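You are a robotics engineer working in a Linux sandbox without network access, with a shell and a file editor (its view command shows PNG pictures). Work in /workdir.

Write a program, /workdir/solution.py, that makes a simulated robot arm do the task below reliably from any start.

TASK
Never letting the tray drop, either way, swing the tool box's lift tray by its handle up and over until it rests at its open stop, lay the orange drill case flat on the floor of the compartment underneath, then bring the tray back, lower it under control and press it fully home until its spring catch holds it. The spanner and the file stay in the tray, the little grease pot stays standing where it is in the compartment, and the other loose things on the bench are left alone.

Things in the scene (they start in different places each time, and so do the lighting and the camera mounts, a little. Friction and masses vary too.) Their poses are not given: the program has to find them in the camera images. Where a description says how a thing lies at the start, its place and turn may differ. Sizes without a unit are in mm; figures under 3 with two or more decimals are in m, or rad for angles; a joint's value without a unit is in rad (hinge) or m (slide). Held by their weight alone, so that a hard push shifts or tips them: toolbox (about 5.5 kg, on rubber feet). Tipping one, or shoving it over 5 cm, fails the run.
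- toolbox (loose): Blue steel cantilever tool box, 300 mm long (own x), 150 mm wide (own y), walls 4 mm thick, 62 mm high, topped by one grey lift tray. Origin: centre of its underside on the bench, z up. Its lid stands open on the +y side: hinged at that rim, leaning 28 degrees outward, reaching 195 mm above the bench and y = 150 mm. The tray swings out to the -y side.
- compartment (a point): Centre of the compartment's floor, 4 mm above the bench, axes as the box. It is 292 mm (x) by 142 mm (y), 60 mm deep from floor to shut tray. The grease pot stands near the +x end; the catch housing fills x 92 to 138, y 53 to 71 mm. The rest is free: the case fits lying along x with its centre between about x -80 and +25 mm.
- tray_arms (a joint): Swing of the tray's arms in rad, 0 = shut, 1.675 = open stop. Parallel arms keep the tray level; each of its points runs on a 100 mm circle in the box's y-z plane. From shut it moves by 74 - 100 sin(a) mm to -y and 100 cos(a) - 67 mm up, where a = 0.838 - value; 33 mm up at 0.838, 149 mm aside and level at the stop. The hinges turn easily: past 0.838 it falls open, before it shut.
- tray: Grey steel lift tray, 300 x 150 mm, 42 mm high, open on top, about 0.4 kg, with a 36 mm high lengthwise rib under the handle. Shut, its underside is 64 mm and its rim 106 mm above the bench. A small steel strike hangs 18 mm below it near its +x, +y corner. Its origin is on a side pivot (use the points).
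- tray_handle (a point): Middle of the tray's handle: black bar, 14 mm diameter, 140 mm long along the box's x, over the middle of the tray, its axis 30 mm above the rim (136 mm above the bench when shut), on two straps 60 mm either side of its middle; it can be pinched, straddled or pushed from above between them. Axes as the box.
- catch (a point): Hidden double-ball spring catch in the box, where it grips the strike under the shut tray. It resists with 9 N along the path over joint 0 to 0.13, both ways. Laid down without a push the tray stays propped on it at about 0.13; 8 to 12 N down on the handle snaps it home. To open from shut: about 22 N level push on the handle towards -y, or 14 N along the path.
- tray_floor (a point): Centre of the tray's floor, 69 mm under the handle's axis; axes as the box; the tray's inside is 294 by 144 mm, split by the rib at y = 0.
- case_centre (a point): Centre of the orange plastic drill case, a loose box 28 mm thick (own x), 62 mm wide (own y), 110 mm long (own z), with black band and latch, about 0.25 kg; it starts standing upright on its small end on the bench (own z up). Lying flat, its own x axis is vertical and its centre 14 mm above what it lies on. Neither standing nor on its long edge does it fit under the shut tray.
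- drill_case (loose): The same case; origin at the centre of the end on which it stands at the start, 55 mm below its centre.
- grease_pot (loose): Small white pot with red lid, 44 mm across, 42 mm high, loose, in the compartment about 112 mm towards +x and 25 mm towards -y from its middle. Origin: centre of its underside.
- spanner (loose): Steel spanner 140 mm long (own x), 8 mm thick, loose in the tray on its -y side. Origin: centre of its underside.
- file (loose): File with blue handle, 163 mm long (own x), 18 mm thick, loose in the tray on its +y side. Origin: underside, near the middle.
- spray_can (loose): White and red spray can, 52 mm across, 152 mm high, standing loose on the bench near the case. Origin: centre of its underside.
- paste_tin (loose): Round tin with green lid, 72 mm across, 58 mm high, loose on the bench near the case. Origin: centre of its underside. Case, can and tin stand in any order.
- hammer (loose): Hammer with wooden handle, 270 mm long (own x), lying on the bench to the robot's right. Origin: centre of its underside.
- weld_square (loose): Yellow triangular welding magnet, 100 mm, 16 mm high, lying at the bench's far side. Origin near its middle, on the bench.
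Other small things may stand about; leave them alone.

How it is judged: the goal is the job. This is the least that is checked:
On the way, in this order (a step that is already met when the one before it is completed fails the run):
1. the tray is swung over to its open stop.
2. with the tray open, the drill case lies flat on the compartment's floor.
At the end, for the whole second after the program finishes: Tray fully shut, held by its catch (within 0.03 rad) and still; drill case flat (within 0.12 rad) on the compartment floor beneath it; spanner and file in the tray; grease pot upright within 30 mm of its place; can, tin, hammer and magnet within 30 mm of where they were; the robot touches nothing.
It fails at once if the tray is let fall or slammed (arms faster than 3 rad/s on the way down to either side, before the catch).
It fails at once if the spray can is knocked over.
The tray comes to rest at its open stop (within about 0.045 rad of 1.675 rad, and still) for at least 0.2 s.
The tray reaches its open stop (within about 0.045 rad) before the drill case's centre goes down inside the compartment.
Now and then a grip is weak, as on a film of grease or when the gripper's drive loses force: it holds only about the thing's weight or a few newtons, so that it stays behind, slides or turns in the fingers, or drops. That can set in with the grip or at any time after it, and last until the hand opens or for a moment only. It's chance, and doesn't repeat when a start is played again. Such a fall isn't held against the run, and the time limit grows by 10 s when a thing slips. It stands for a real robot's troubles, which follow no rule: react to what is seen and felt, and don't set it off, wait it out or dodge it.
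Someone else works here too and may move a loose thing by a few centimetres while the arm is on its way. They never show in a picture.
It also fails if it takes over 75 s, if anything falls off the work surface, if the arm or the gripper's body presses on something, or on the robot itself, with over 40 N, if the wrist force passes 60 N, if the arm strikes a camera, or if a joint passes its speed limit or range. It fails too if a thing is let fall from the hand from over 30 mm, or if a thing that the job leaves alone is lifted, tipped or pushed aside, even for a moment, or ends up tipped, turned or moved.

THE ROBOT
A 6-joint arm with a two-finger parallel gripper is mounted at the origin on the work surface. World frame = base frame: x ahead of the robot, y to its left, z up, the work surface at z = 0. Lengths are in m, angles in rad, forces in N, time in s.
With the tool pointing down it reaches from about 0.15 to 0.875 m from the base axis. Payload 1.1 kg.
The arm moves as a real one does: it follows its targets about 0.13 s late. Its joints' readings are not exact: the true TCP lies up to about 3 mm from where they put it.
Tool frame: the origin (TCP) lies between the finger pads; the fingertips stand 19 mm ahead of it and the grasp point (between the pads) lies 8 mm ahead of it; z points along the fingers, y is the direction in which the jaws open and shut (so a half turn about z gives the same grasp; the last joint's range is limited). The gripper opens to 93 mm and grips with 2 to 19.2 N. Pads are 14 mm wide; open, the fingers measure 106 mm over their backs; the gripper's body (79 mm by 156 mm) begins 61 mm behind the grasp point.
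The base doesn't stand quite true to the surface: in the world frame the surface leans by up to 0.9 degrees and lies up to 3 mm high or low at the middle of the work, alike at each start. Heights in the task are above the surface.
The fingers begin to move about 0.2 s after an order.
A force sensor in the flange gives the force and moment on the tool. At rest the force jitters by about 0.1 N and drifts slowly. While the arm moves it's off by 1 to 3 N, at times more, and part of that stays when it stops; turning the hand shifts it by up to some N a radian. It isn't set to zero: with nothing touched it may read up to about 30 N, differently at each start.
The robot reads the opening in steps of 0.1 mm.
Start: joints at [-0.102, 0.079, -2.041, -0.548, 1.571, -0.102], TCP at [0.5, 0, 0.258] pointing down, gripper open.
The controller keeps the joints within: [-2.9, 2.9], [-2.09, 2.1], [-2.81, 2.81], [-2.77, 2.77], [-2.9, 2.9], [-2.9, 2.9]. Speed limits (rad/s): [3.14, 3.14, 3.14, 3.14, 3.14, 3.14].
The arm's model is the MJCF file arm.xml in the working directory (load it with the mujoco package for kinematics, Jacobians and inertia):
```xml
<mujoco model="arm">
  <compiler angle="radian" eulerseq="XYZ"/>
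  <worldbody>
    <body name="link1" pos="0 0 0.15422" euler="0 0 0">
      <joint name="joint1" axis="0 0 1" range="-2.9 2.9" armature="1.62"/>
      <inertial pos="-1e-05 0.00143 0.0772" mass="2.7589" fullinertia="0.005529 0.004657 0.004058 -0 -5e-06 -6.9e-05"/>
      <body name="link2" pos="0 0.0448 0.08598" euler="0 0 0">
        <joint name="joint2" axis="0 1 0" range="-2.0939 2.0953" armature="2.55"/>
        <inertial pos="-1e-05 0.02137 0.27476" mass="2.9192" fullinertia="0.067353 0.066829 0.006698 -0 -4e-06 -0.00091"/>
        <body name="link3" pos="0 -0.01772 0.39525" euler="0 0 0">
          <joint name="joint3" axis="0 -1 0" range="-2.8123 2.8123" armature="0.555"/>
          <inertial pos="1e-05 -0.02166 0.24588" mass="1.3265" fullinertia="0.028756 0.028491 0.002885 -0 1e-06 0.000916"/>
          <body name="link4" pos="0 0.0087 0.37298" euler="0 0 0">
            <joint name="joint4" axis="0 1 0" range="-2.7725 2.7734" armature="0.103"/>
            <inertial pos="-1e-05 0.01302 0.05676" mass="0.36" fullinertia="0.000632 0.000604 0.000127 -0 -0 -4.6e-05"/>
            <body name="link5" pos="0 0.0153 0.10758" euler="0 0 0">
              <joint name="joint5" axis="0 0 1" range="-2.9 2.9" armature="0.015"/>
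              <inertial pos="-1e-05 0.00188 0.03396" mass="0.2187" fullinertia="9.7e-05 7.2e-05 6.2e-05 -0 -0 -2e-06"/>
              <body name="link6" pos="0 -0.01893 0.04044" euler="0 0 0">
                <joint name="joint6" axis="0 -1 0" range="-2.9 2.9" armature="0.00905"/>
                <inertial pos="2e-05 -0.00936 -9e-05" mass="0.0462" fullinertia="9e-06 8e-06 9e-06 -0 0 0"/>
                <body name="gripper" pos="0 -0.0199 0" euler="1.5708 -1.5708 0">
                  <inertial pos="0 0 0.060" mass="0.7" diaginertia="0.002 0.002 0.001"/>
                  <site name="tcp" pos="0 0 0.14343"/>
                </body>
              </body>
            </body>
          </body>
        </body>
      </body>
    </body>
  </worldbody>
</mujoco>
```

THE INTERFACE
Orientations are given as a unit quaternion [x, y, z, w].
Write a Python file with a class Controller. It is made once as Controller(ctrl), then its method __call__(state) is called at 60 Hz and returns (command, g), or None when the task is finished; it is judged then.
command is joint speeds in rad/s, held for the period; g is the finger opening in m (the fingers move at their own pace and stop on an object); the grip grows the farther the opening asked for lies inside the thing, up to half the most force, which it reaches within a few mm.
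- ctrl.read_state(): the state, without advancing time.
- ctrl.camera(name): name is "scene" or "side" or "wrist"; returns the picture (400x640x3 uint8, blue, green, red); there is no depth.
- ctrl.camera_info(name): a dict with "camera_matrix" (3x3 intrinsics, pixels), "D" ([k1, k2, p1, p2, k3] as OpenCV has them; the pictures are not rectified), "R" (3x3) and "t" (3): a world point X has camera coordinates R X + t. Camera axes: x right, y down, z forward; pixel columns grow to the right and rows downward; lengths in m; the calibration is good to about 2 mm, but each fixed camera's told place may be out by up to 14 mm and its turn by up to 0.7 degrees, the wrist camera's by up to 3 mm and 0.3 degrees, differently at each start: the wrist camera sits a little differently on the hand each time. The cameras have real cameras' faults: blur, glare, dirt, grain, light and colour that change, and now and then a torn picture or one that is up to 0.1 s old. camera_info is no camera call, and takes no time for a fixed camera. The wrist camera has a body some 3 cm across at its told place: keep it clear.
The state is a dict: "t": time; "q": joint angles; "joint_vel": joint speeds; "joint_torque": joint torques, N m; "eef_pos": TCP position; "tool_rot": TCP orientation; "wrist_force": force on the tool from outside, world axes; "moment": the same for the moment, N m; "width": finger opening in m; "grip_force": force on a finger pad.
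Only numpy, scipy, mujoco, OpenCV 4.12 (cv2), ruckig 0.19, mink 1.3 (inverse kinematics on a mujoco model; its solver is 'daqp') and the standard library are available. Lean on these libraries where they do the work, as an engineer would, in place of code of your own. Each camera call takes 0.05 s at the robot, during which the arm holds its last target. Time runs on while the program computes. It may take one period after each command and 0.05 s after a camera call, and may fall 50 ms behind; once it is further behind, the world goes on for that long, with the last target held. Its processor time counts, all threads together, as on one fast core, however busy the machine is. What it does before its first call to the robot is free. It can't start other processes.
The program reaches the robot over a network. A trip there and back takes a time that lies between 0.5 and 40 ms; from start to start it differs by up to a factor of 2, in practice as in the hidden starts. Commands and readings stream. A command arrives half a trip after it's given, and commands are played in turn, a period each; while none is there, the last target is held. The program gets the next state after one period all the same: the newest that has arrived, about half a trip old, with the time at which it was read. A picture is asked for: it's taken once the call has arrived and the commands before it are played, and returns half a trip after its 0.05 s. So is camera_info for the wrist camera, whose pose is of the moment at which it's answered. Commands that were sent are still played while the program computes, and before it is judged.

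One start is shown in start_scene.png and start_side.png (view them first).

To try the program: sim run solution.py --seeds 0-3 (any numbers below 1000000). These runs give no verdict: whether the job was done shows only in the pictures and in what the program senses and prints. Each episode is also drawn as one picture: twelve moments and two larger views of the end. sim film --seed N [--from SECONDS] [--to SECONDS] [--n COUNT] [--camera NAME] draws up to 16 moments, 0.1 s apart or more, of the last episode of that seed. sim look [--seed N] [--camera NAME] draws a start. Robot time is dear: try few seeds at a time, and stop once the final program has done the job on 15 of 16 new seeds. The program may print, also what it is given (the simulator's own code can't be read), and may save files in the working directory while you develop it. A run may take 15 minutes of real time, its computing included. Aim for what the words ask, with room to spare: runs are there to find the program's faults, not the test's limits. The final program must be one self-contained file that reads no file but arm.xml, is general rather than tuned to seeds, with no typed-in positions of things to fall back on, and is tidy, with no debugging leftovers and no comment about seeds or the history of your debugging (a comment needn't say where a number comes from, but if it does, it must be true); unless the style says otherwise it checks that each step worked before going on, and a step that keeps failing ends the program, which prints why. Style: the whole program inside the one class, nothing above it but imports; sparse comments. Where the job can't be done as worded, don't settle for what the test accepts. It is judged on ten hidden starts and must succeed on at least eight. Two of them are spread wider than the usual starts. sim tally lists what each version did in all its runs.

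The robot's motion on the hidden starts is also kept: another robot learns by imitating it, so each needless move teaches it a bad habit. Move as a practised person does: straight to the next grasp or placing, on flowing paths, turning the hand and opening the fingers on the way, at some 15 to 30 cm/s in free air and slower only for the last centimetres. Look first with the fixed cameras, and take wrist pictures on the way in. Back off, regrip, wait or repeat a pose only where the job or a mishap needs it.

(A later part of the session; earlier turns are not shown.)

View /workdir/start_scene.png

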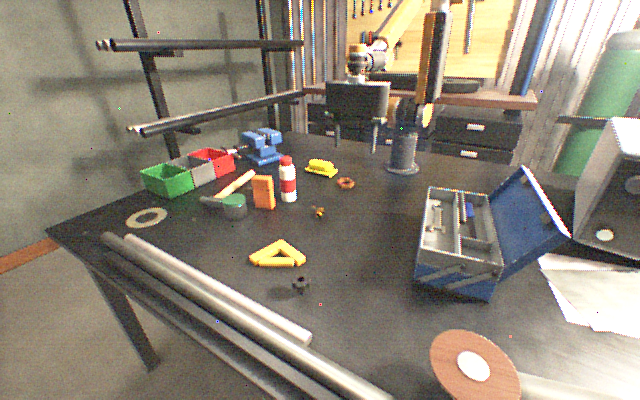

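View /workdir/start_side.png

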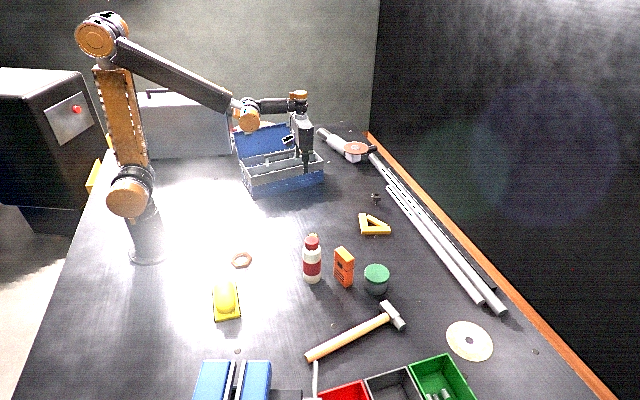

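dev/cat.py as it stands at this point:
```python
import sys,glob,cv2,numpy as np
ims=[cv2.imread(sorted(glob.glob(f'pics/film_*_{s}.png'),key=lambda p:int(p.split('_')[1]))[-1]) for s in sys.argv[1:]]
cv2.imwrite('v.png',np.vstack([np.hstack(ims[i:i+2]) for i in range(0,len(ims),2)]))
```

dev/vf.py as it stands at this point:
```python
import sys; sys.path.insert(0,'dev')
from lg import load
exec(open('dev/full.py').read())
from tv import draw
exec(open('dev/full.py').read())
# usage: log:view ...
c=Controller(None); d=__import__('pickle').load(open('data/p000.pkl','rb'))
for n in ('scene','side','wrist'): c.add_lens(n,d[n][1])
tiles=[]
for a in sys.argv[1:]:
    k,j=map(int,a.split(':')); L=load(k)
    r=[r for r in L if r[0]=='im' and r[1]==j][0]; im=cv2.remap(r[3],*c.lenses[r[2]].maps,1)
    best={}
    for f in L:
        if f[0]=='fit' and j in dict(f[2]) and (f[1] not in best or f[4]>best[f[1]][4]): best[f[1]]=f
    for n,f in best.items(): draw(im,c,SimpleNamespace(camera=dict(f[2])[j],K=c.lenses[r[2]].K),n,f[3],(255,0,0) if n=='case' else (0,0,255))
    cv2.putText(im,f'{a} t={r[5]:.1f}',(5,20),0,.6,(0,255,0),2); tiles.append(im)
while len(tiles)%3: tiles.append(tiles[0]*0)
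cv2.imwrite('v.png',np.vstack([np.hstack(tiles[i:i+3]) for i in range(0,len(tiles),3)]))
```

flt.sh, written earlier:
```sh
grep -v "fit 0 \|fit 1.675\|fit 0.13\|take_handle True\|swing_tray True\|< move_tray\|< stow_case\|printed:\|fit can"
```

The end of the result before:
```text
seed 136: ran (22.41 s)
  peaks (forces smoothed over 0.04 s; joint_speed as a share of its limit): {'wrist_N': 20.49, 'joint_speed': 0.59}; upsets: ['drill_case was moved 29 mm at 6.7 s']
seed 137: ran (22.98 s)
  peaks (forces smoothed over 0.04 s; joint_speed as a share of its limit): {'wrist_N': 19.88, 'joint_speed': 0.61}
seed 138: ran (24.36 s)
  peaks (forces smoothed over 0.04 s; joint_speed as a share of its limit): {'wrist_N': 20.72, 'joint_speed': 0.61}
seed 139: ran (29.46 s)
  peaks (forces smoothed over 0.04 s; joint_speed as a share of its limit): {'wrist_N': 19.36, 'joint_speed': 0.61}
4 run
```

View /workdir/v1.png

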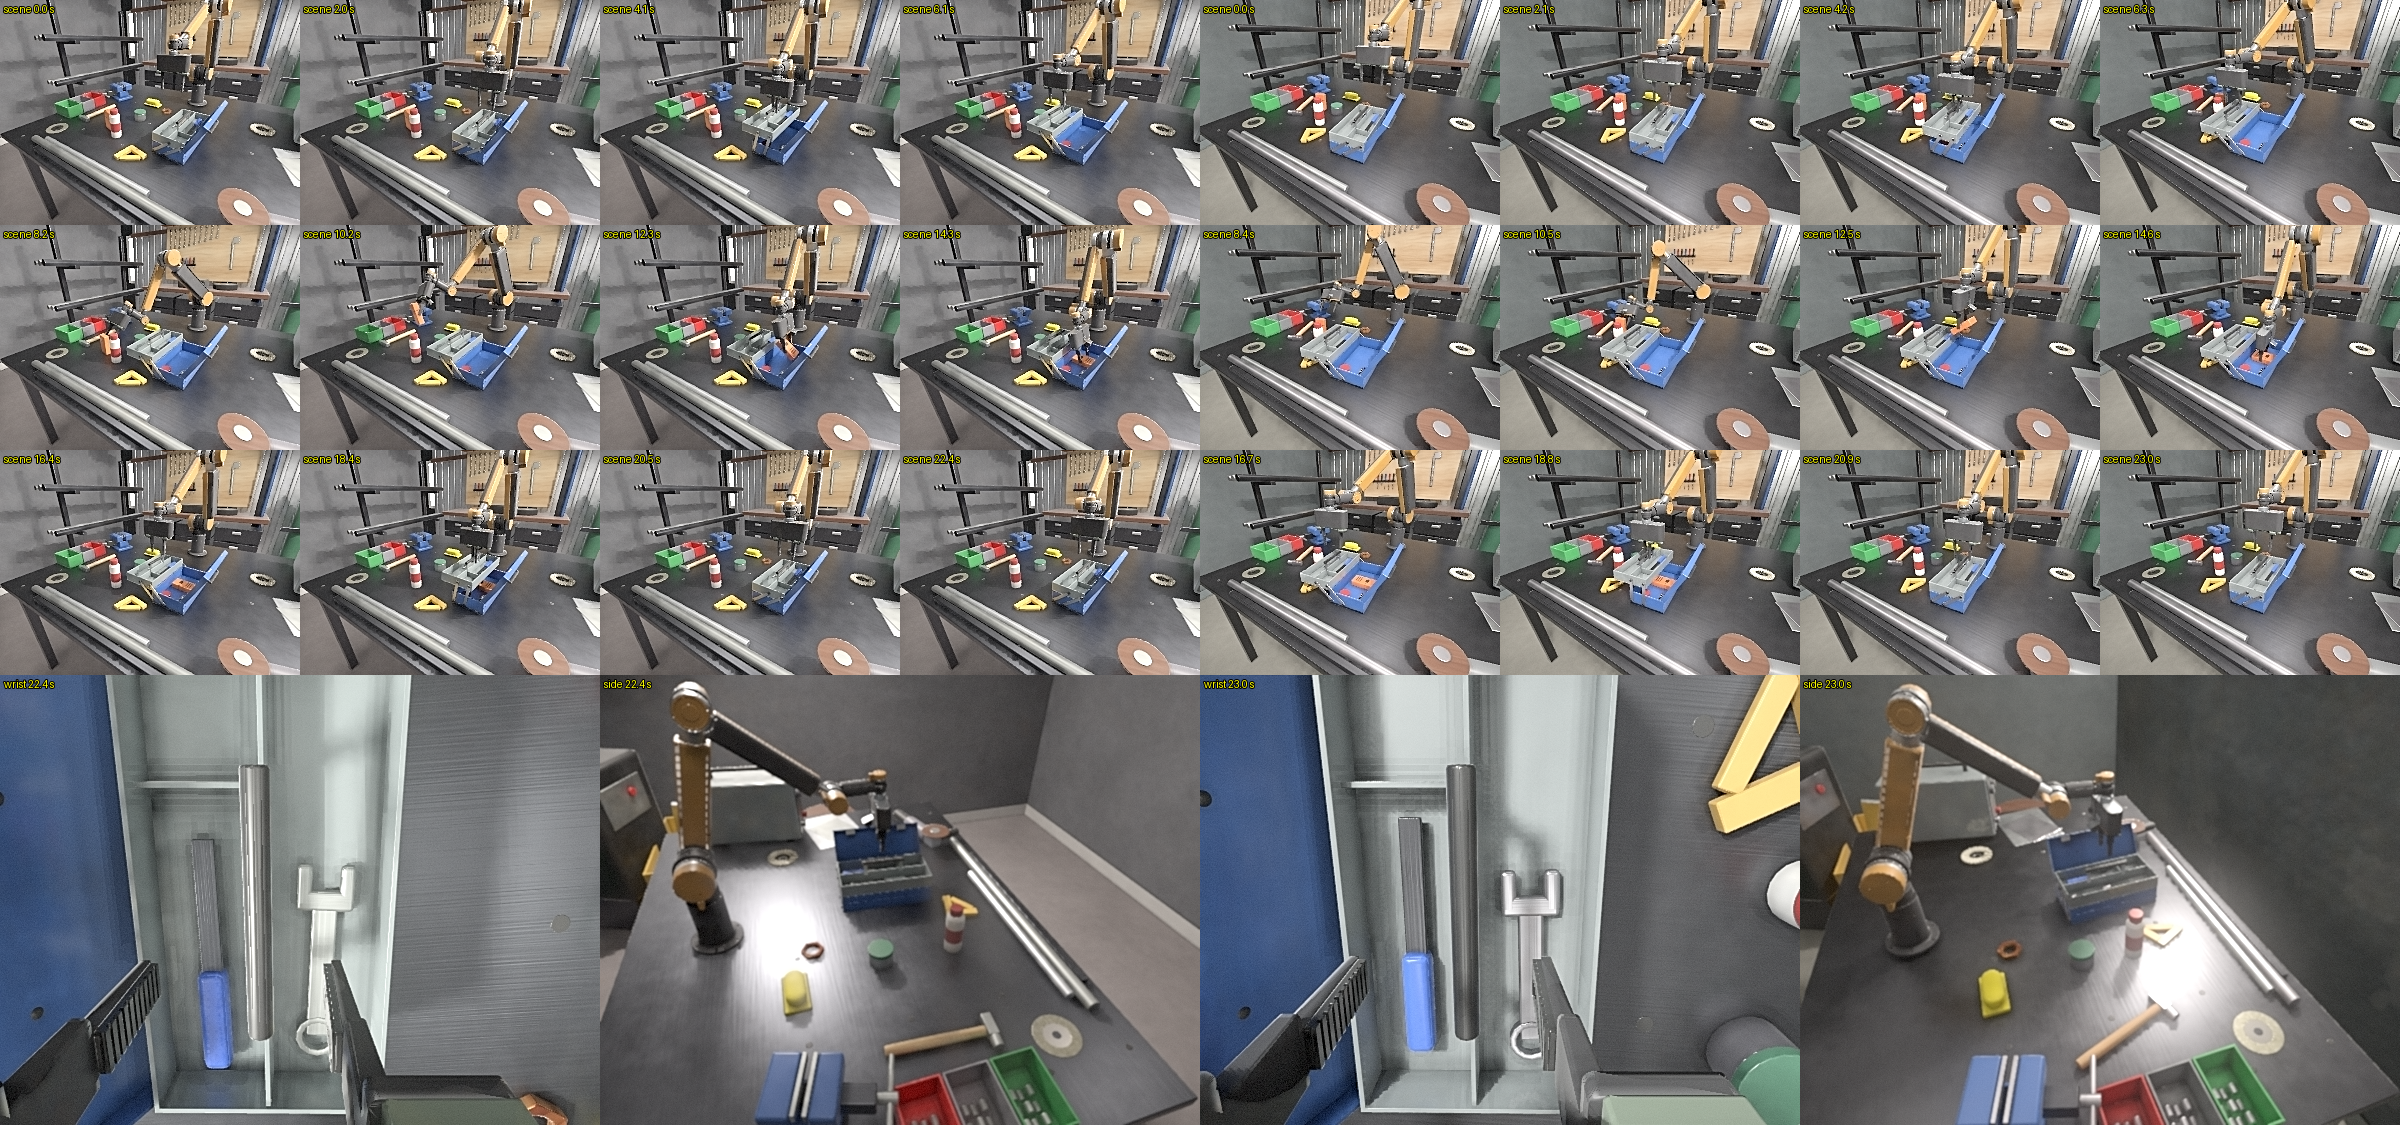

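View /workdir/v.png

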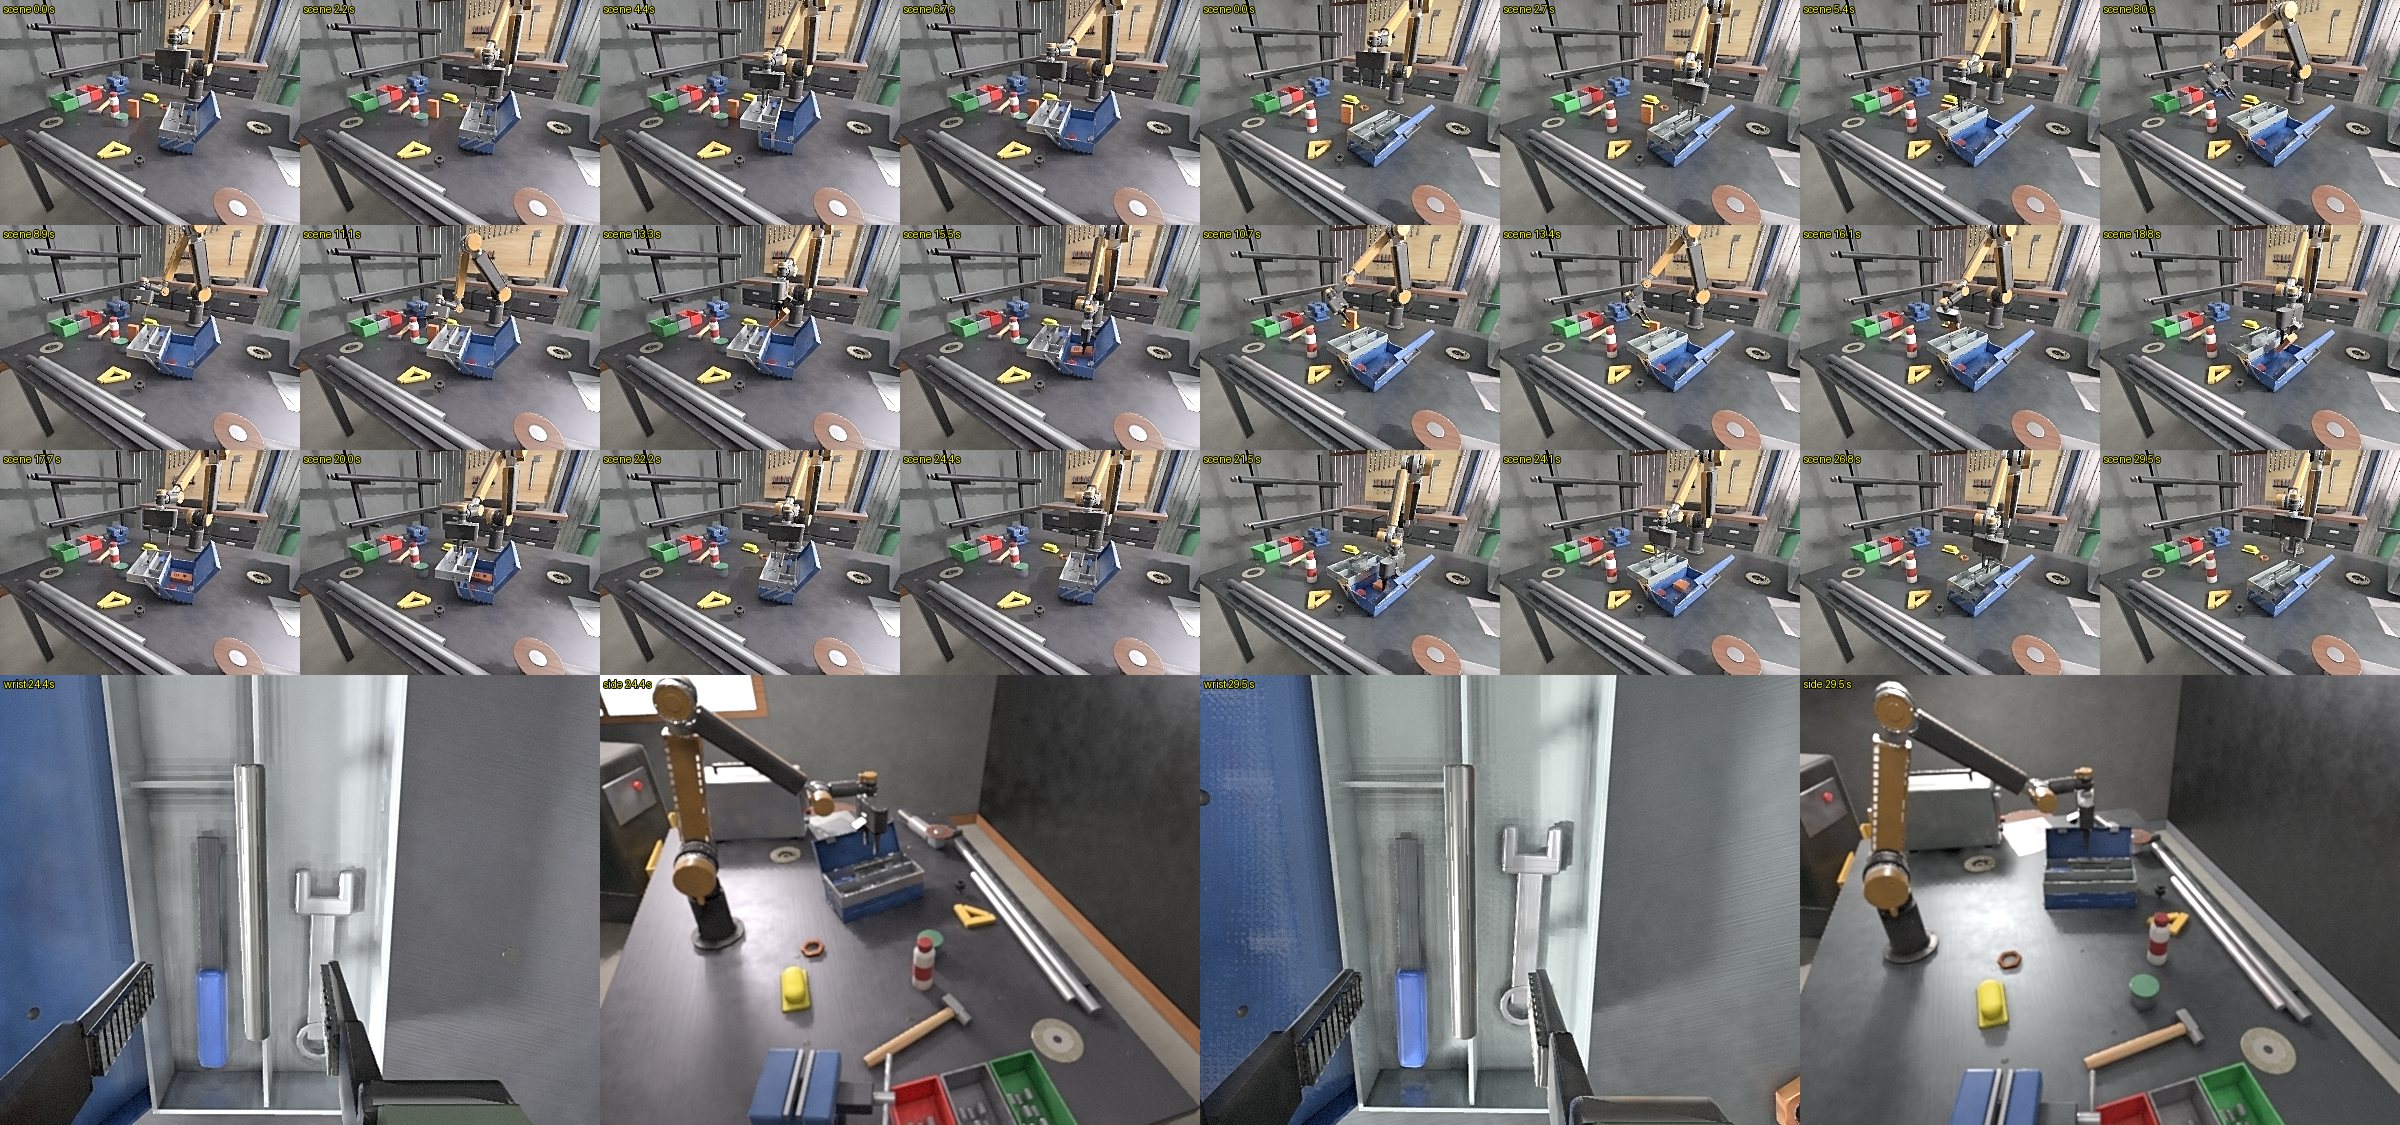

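```bash
cd /workdir && sim film --seed 139 --from 6.5 --to 17 --n 16 --camera wrist; cp $(ls -t pics/part* | head -1) v2.png; sim run solution.py --seeds 140-143 | grep -v drawn; python dev/cat.py 140 141; cp v.png v1.png; python dev/cat.py 142 143
```

View /workdir/v2.png

View /workdir/v1.png

View /workdir/v.png

```text
picture: /workdir/pics/part_6_139.png
seed 140: ran (3.4 s)
  peaks (forces smoothed over 0.04 s; joint_speed as a share of its limit): {'wrist_N': 0.05, 'joint_speed': 0.0}
  printed:
    Stopped: the case was not found
seed 141: ran (24.38 s)
  peaks (forces smoothed over 0.04 s; joint_speed as a share of its limit): {'wrist_N': 18.03, 'joint_speed': 0.59}; upsets: ['drill_case was moved 33 mm at 6.8 s']
seed 142: ran (21.93 s)
  peaks (forces smoothed over 0.04 s; joint_speed as a share of its limit): {'wrist_N': 19.02, 'joint_speed': 0.56}
seed 143: ran (22.62 s)
  peaks (forces smoothed over 0.04 s; joint_speed as a share of its limit): {'wrist_N': 22.14, 'joint_speed': 0.6}
4 run
```

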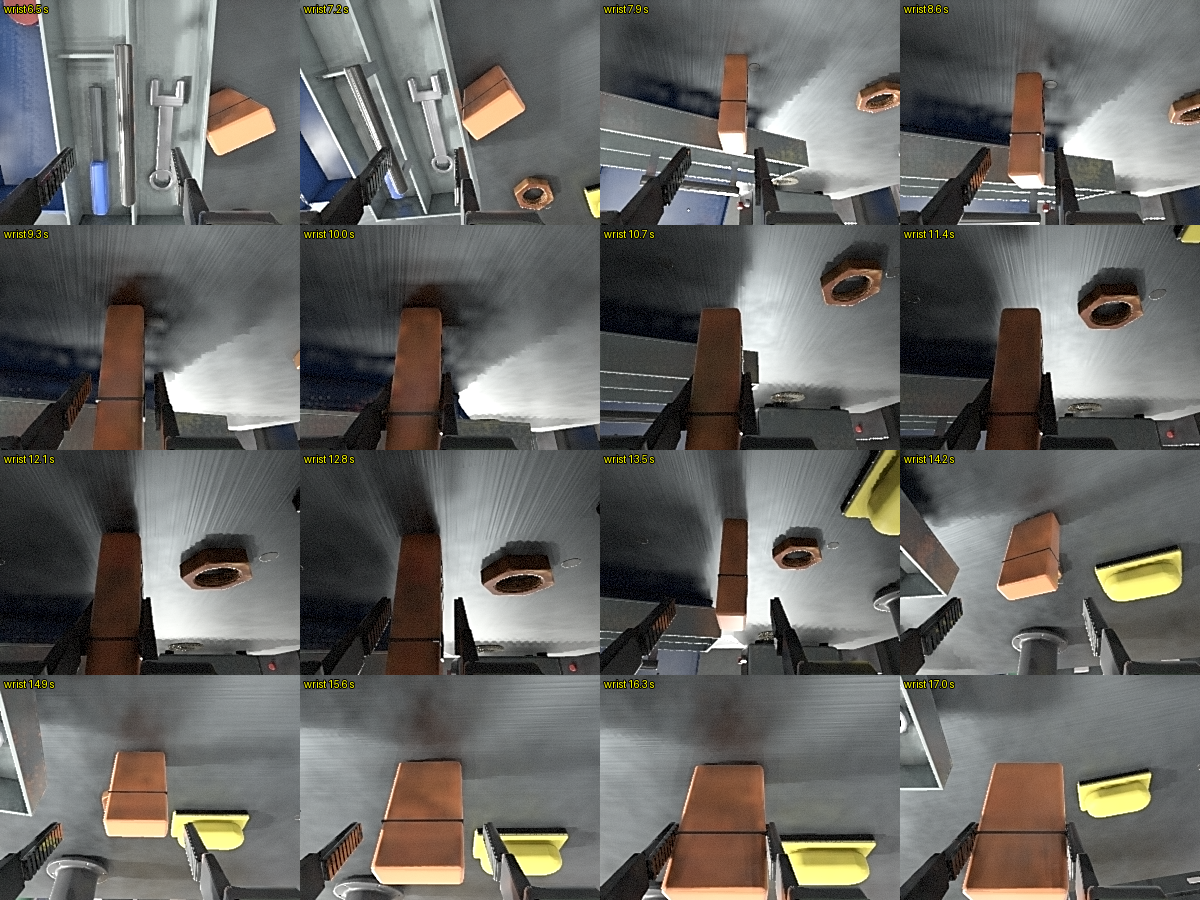

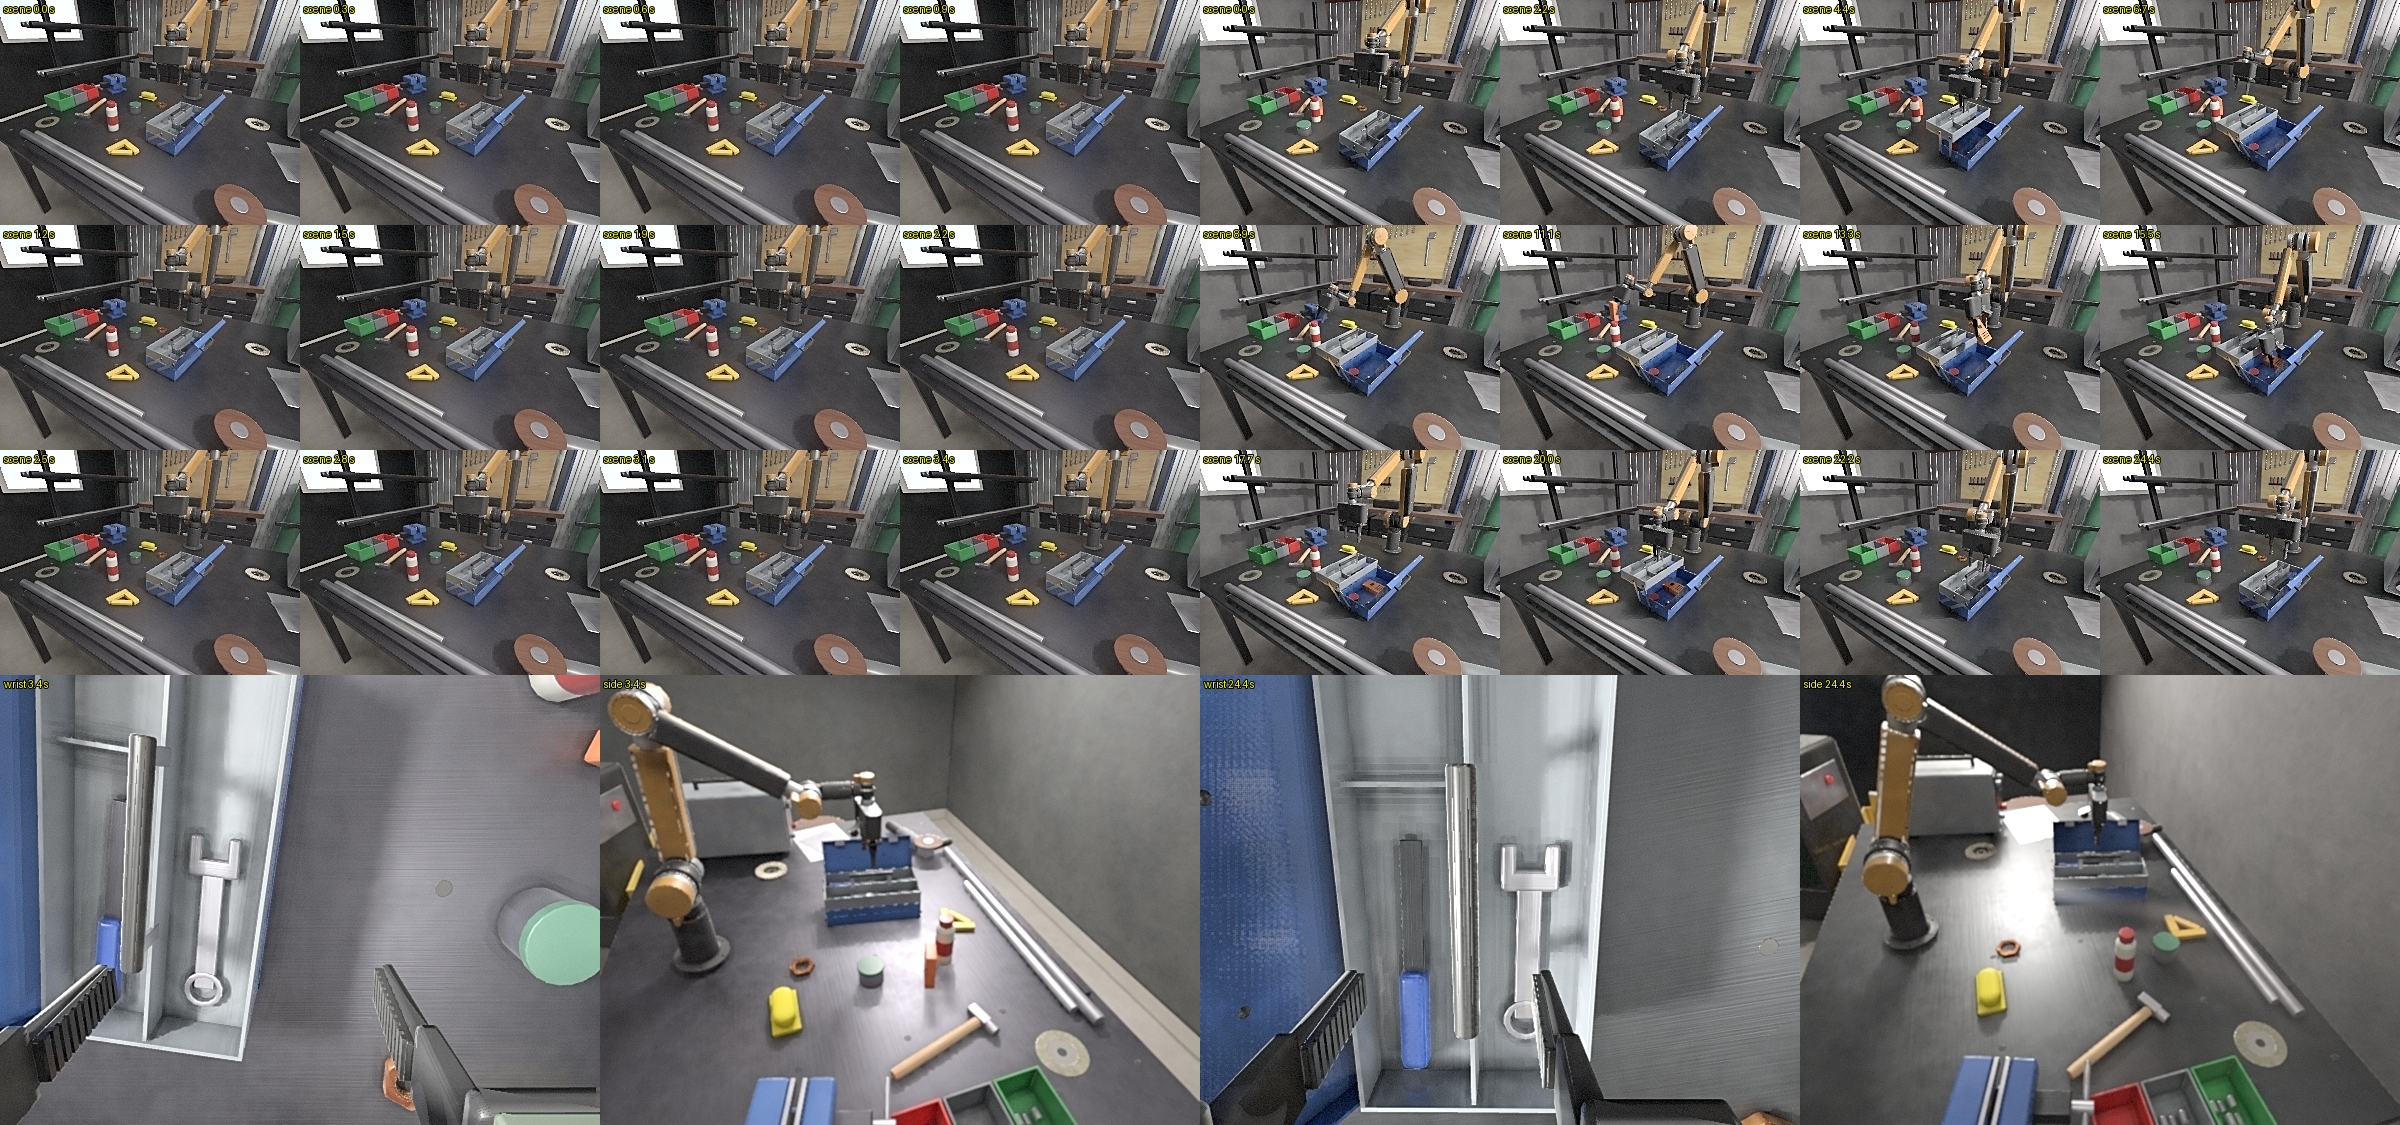

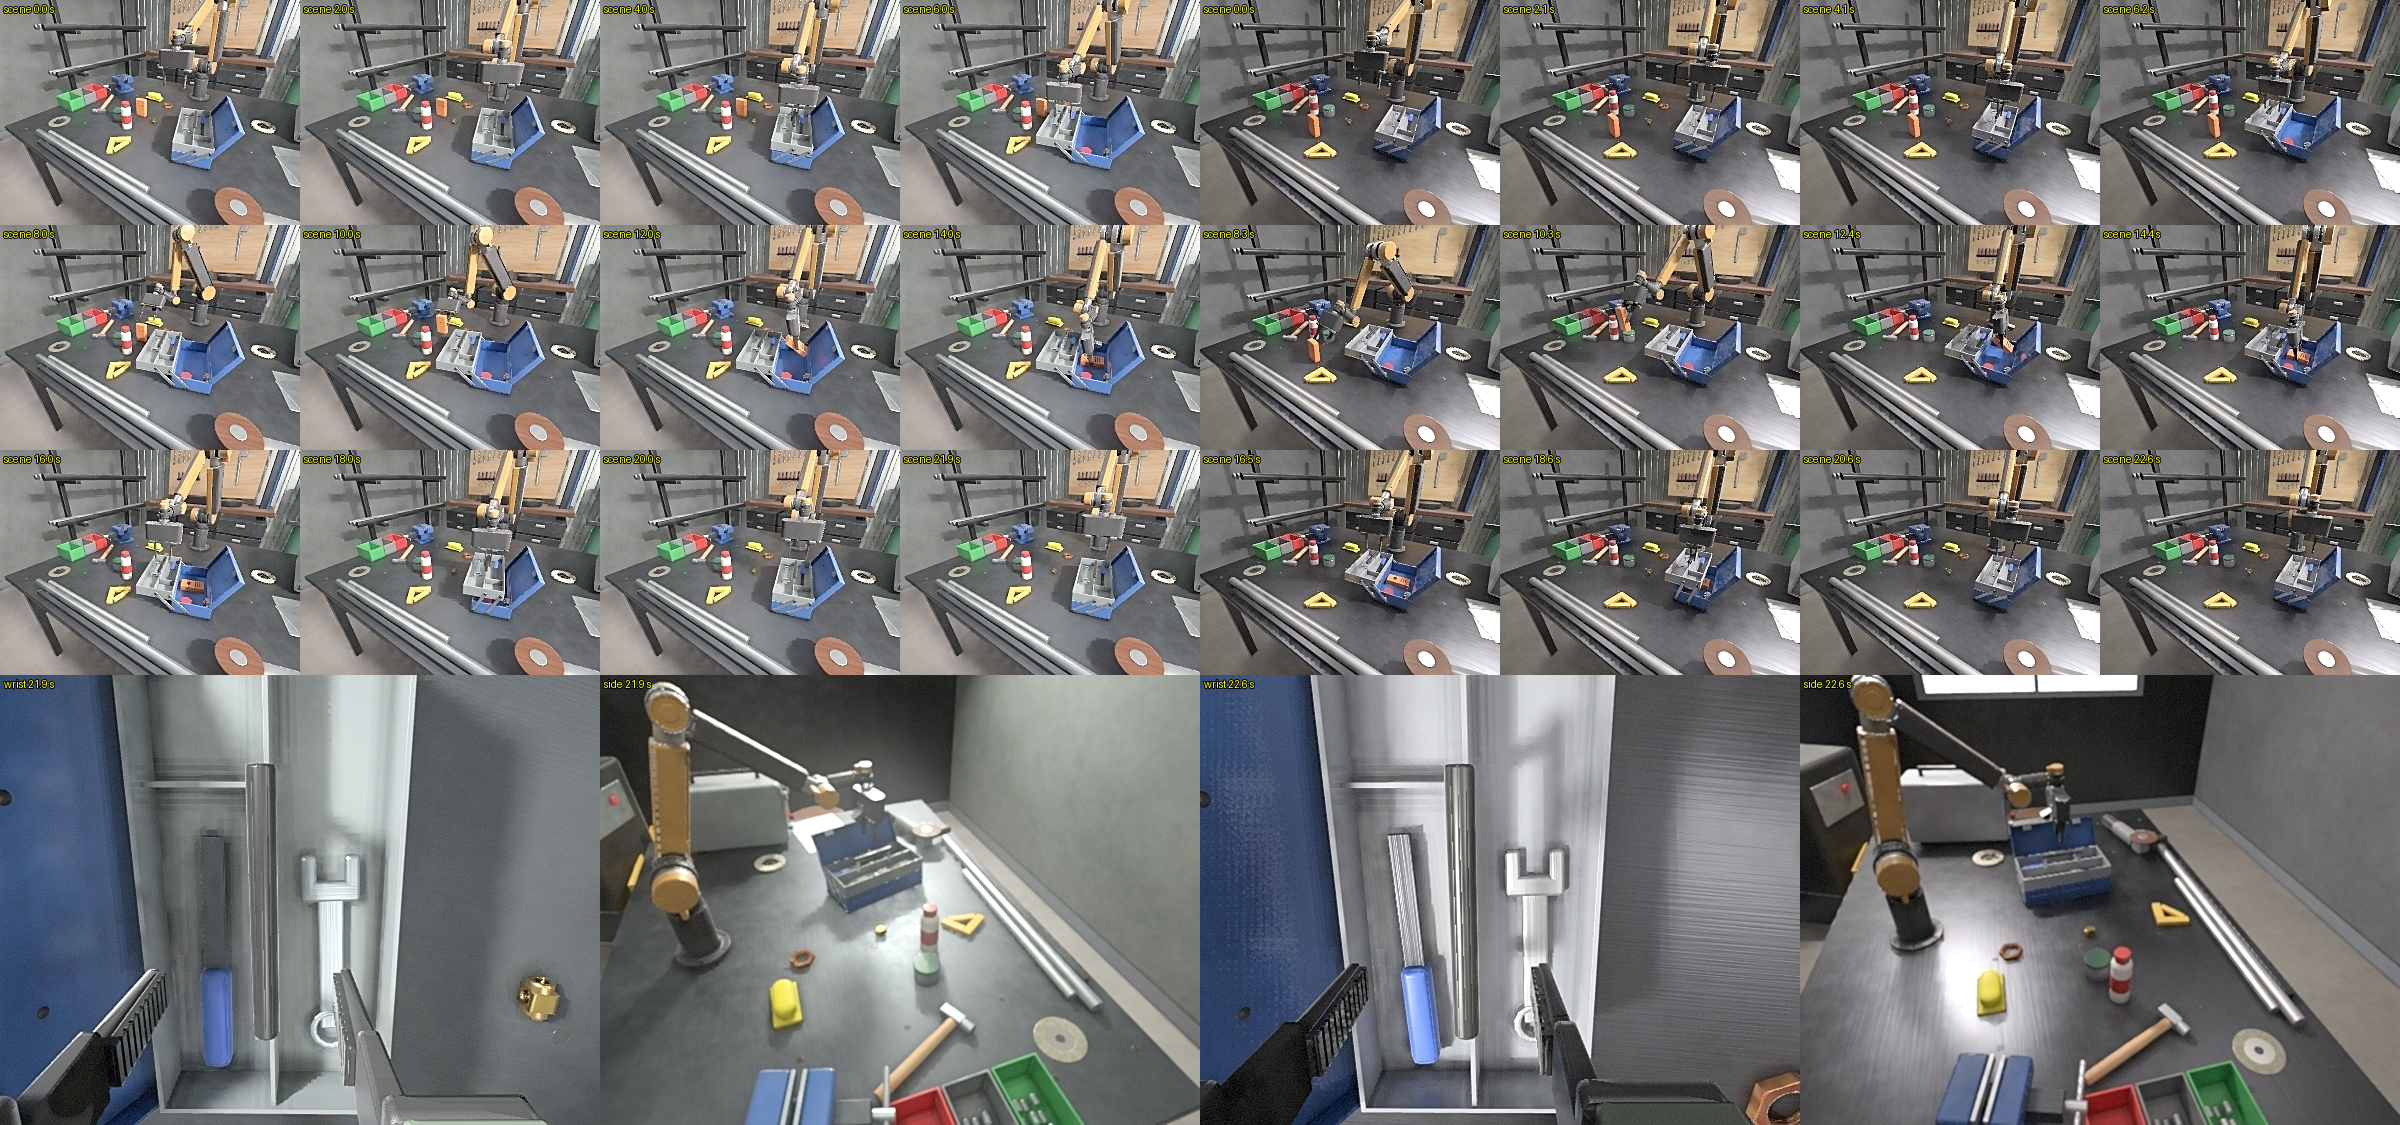

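```bash
cd /workdir && sim run dbg.py --seeds 140 > out.txt; sh dev/flt.sh < out.txt | head; OPENBLAS_NUM_THREADS=1 python dev/vf.py 44:0 44:1 44:2
```

View /workdir/v.png

```text
seed 140: ran (3.52 s)
  peaks (forces smoothed over 0.04 s; joint_speed as a share of its limit): {'wrist_N': 0.05, 'joint_speed': 0.0}
    LOG 44
    1.25 fit case ['scene3', 'side4'] p=[ 592 -289   55] rv=[  0.    0.  -20.4] d=[ 72 -39   0] s=0.16
    1.64 fit case ['scene5', 'side6'] p=[ 592 -289   55] rv=[  0.    0.  -21.5] d=[ 72 -39   0] s=0.17
    2.02 fit case ['scene7', 'side8'] p=[ 592 -288   55] rv=[  0.    0.  -21.1] d=[ 72 -38   0] s=0.15
    Stopped: the case was not found
seed 140 drawn, picture: /workdir/pics/film_103_140.png
1 run
```

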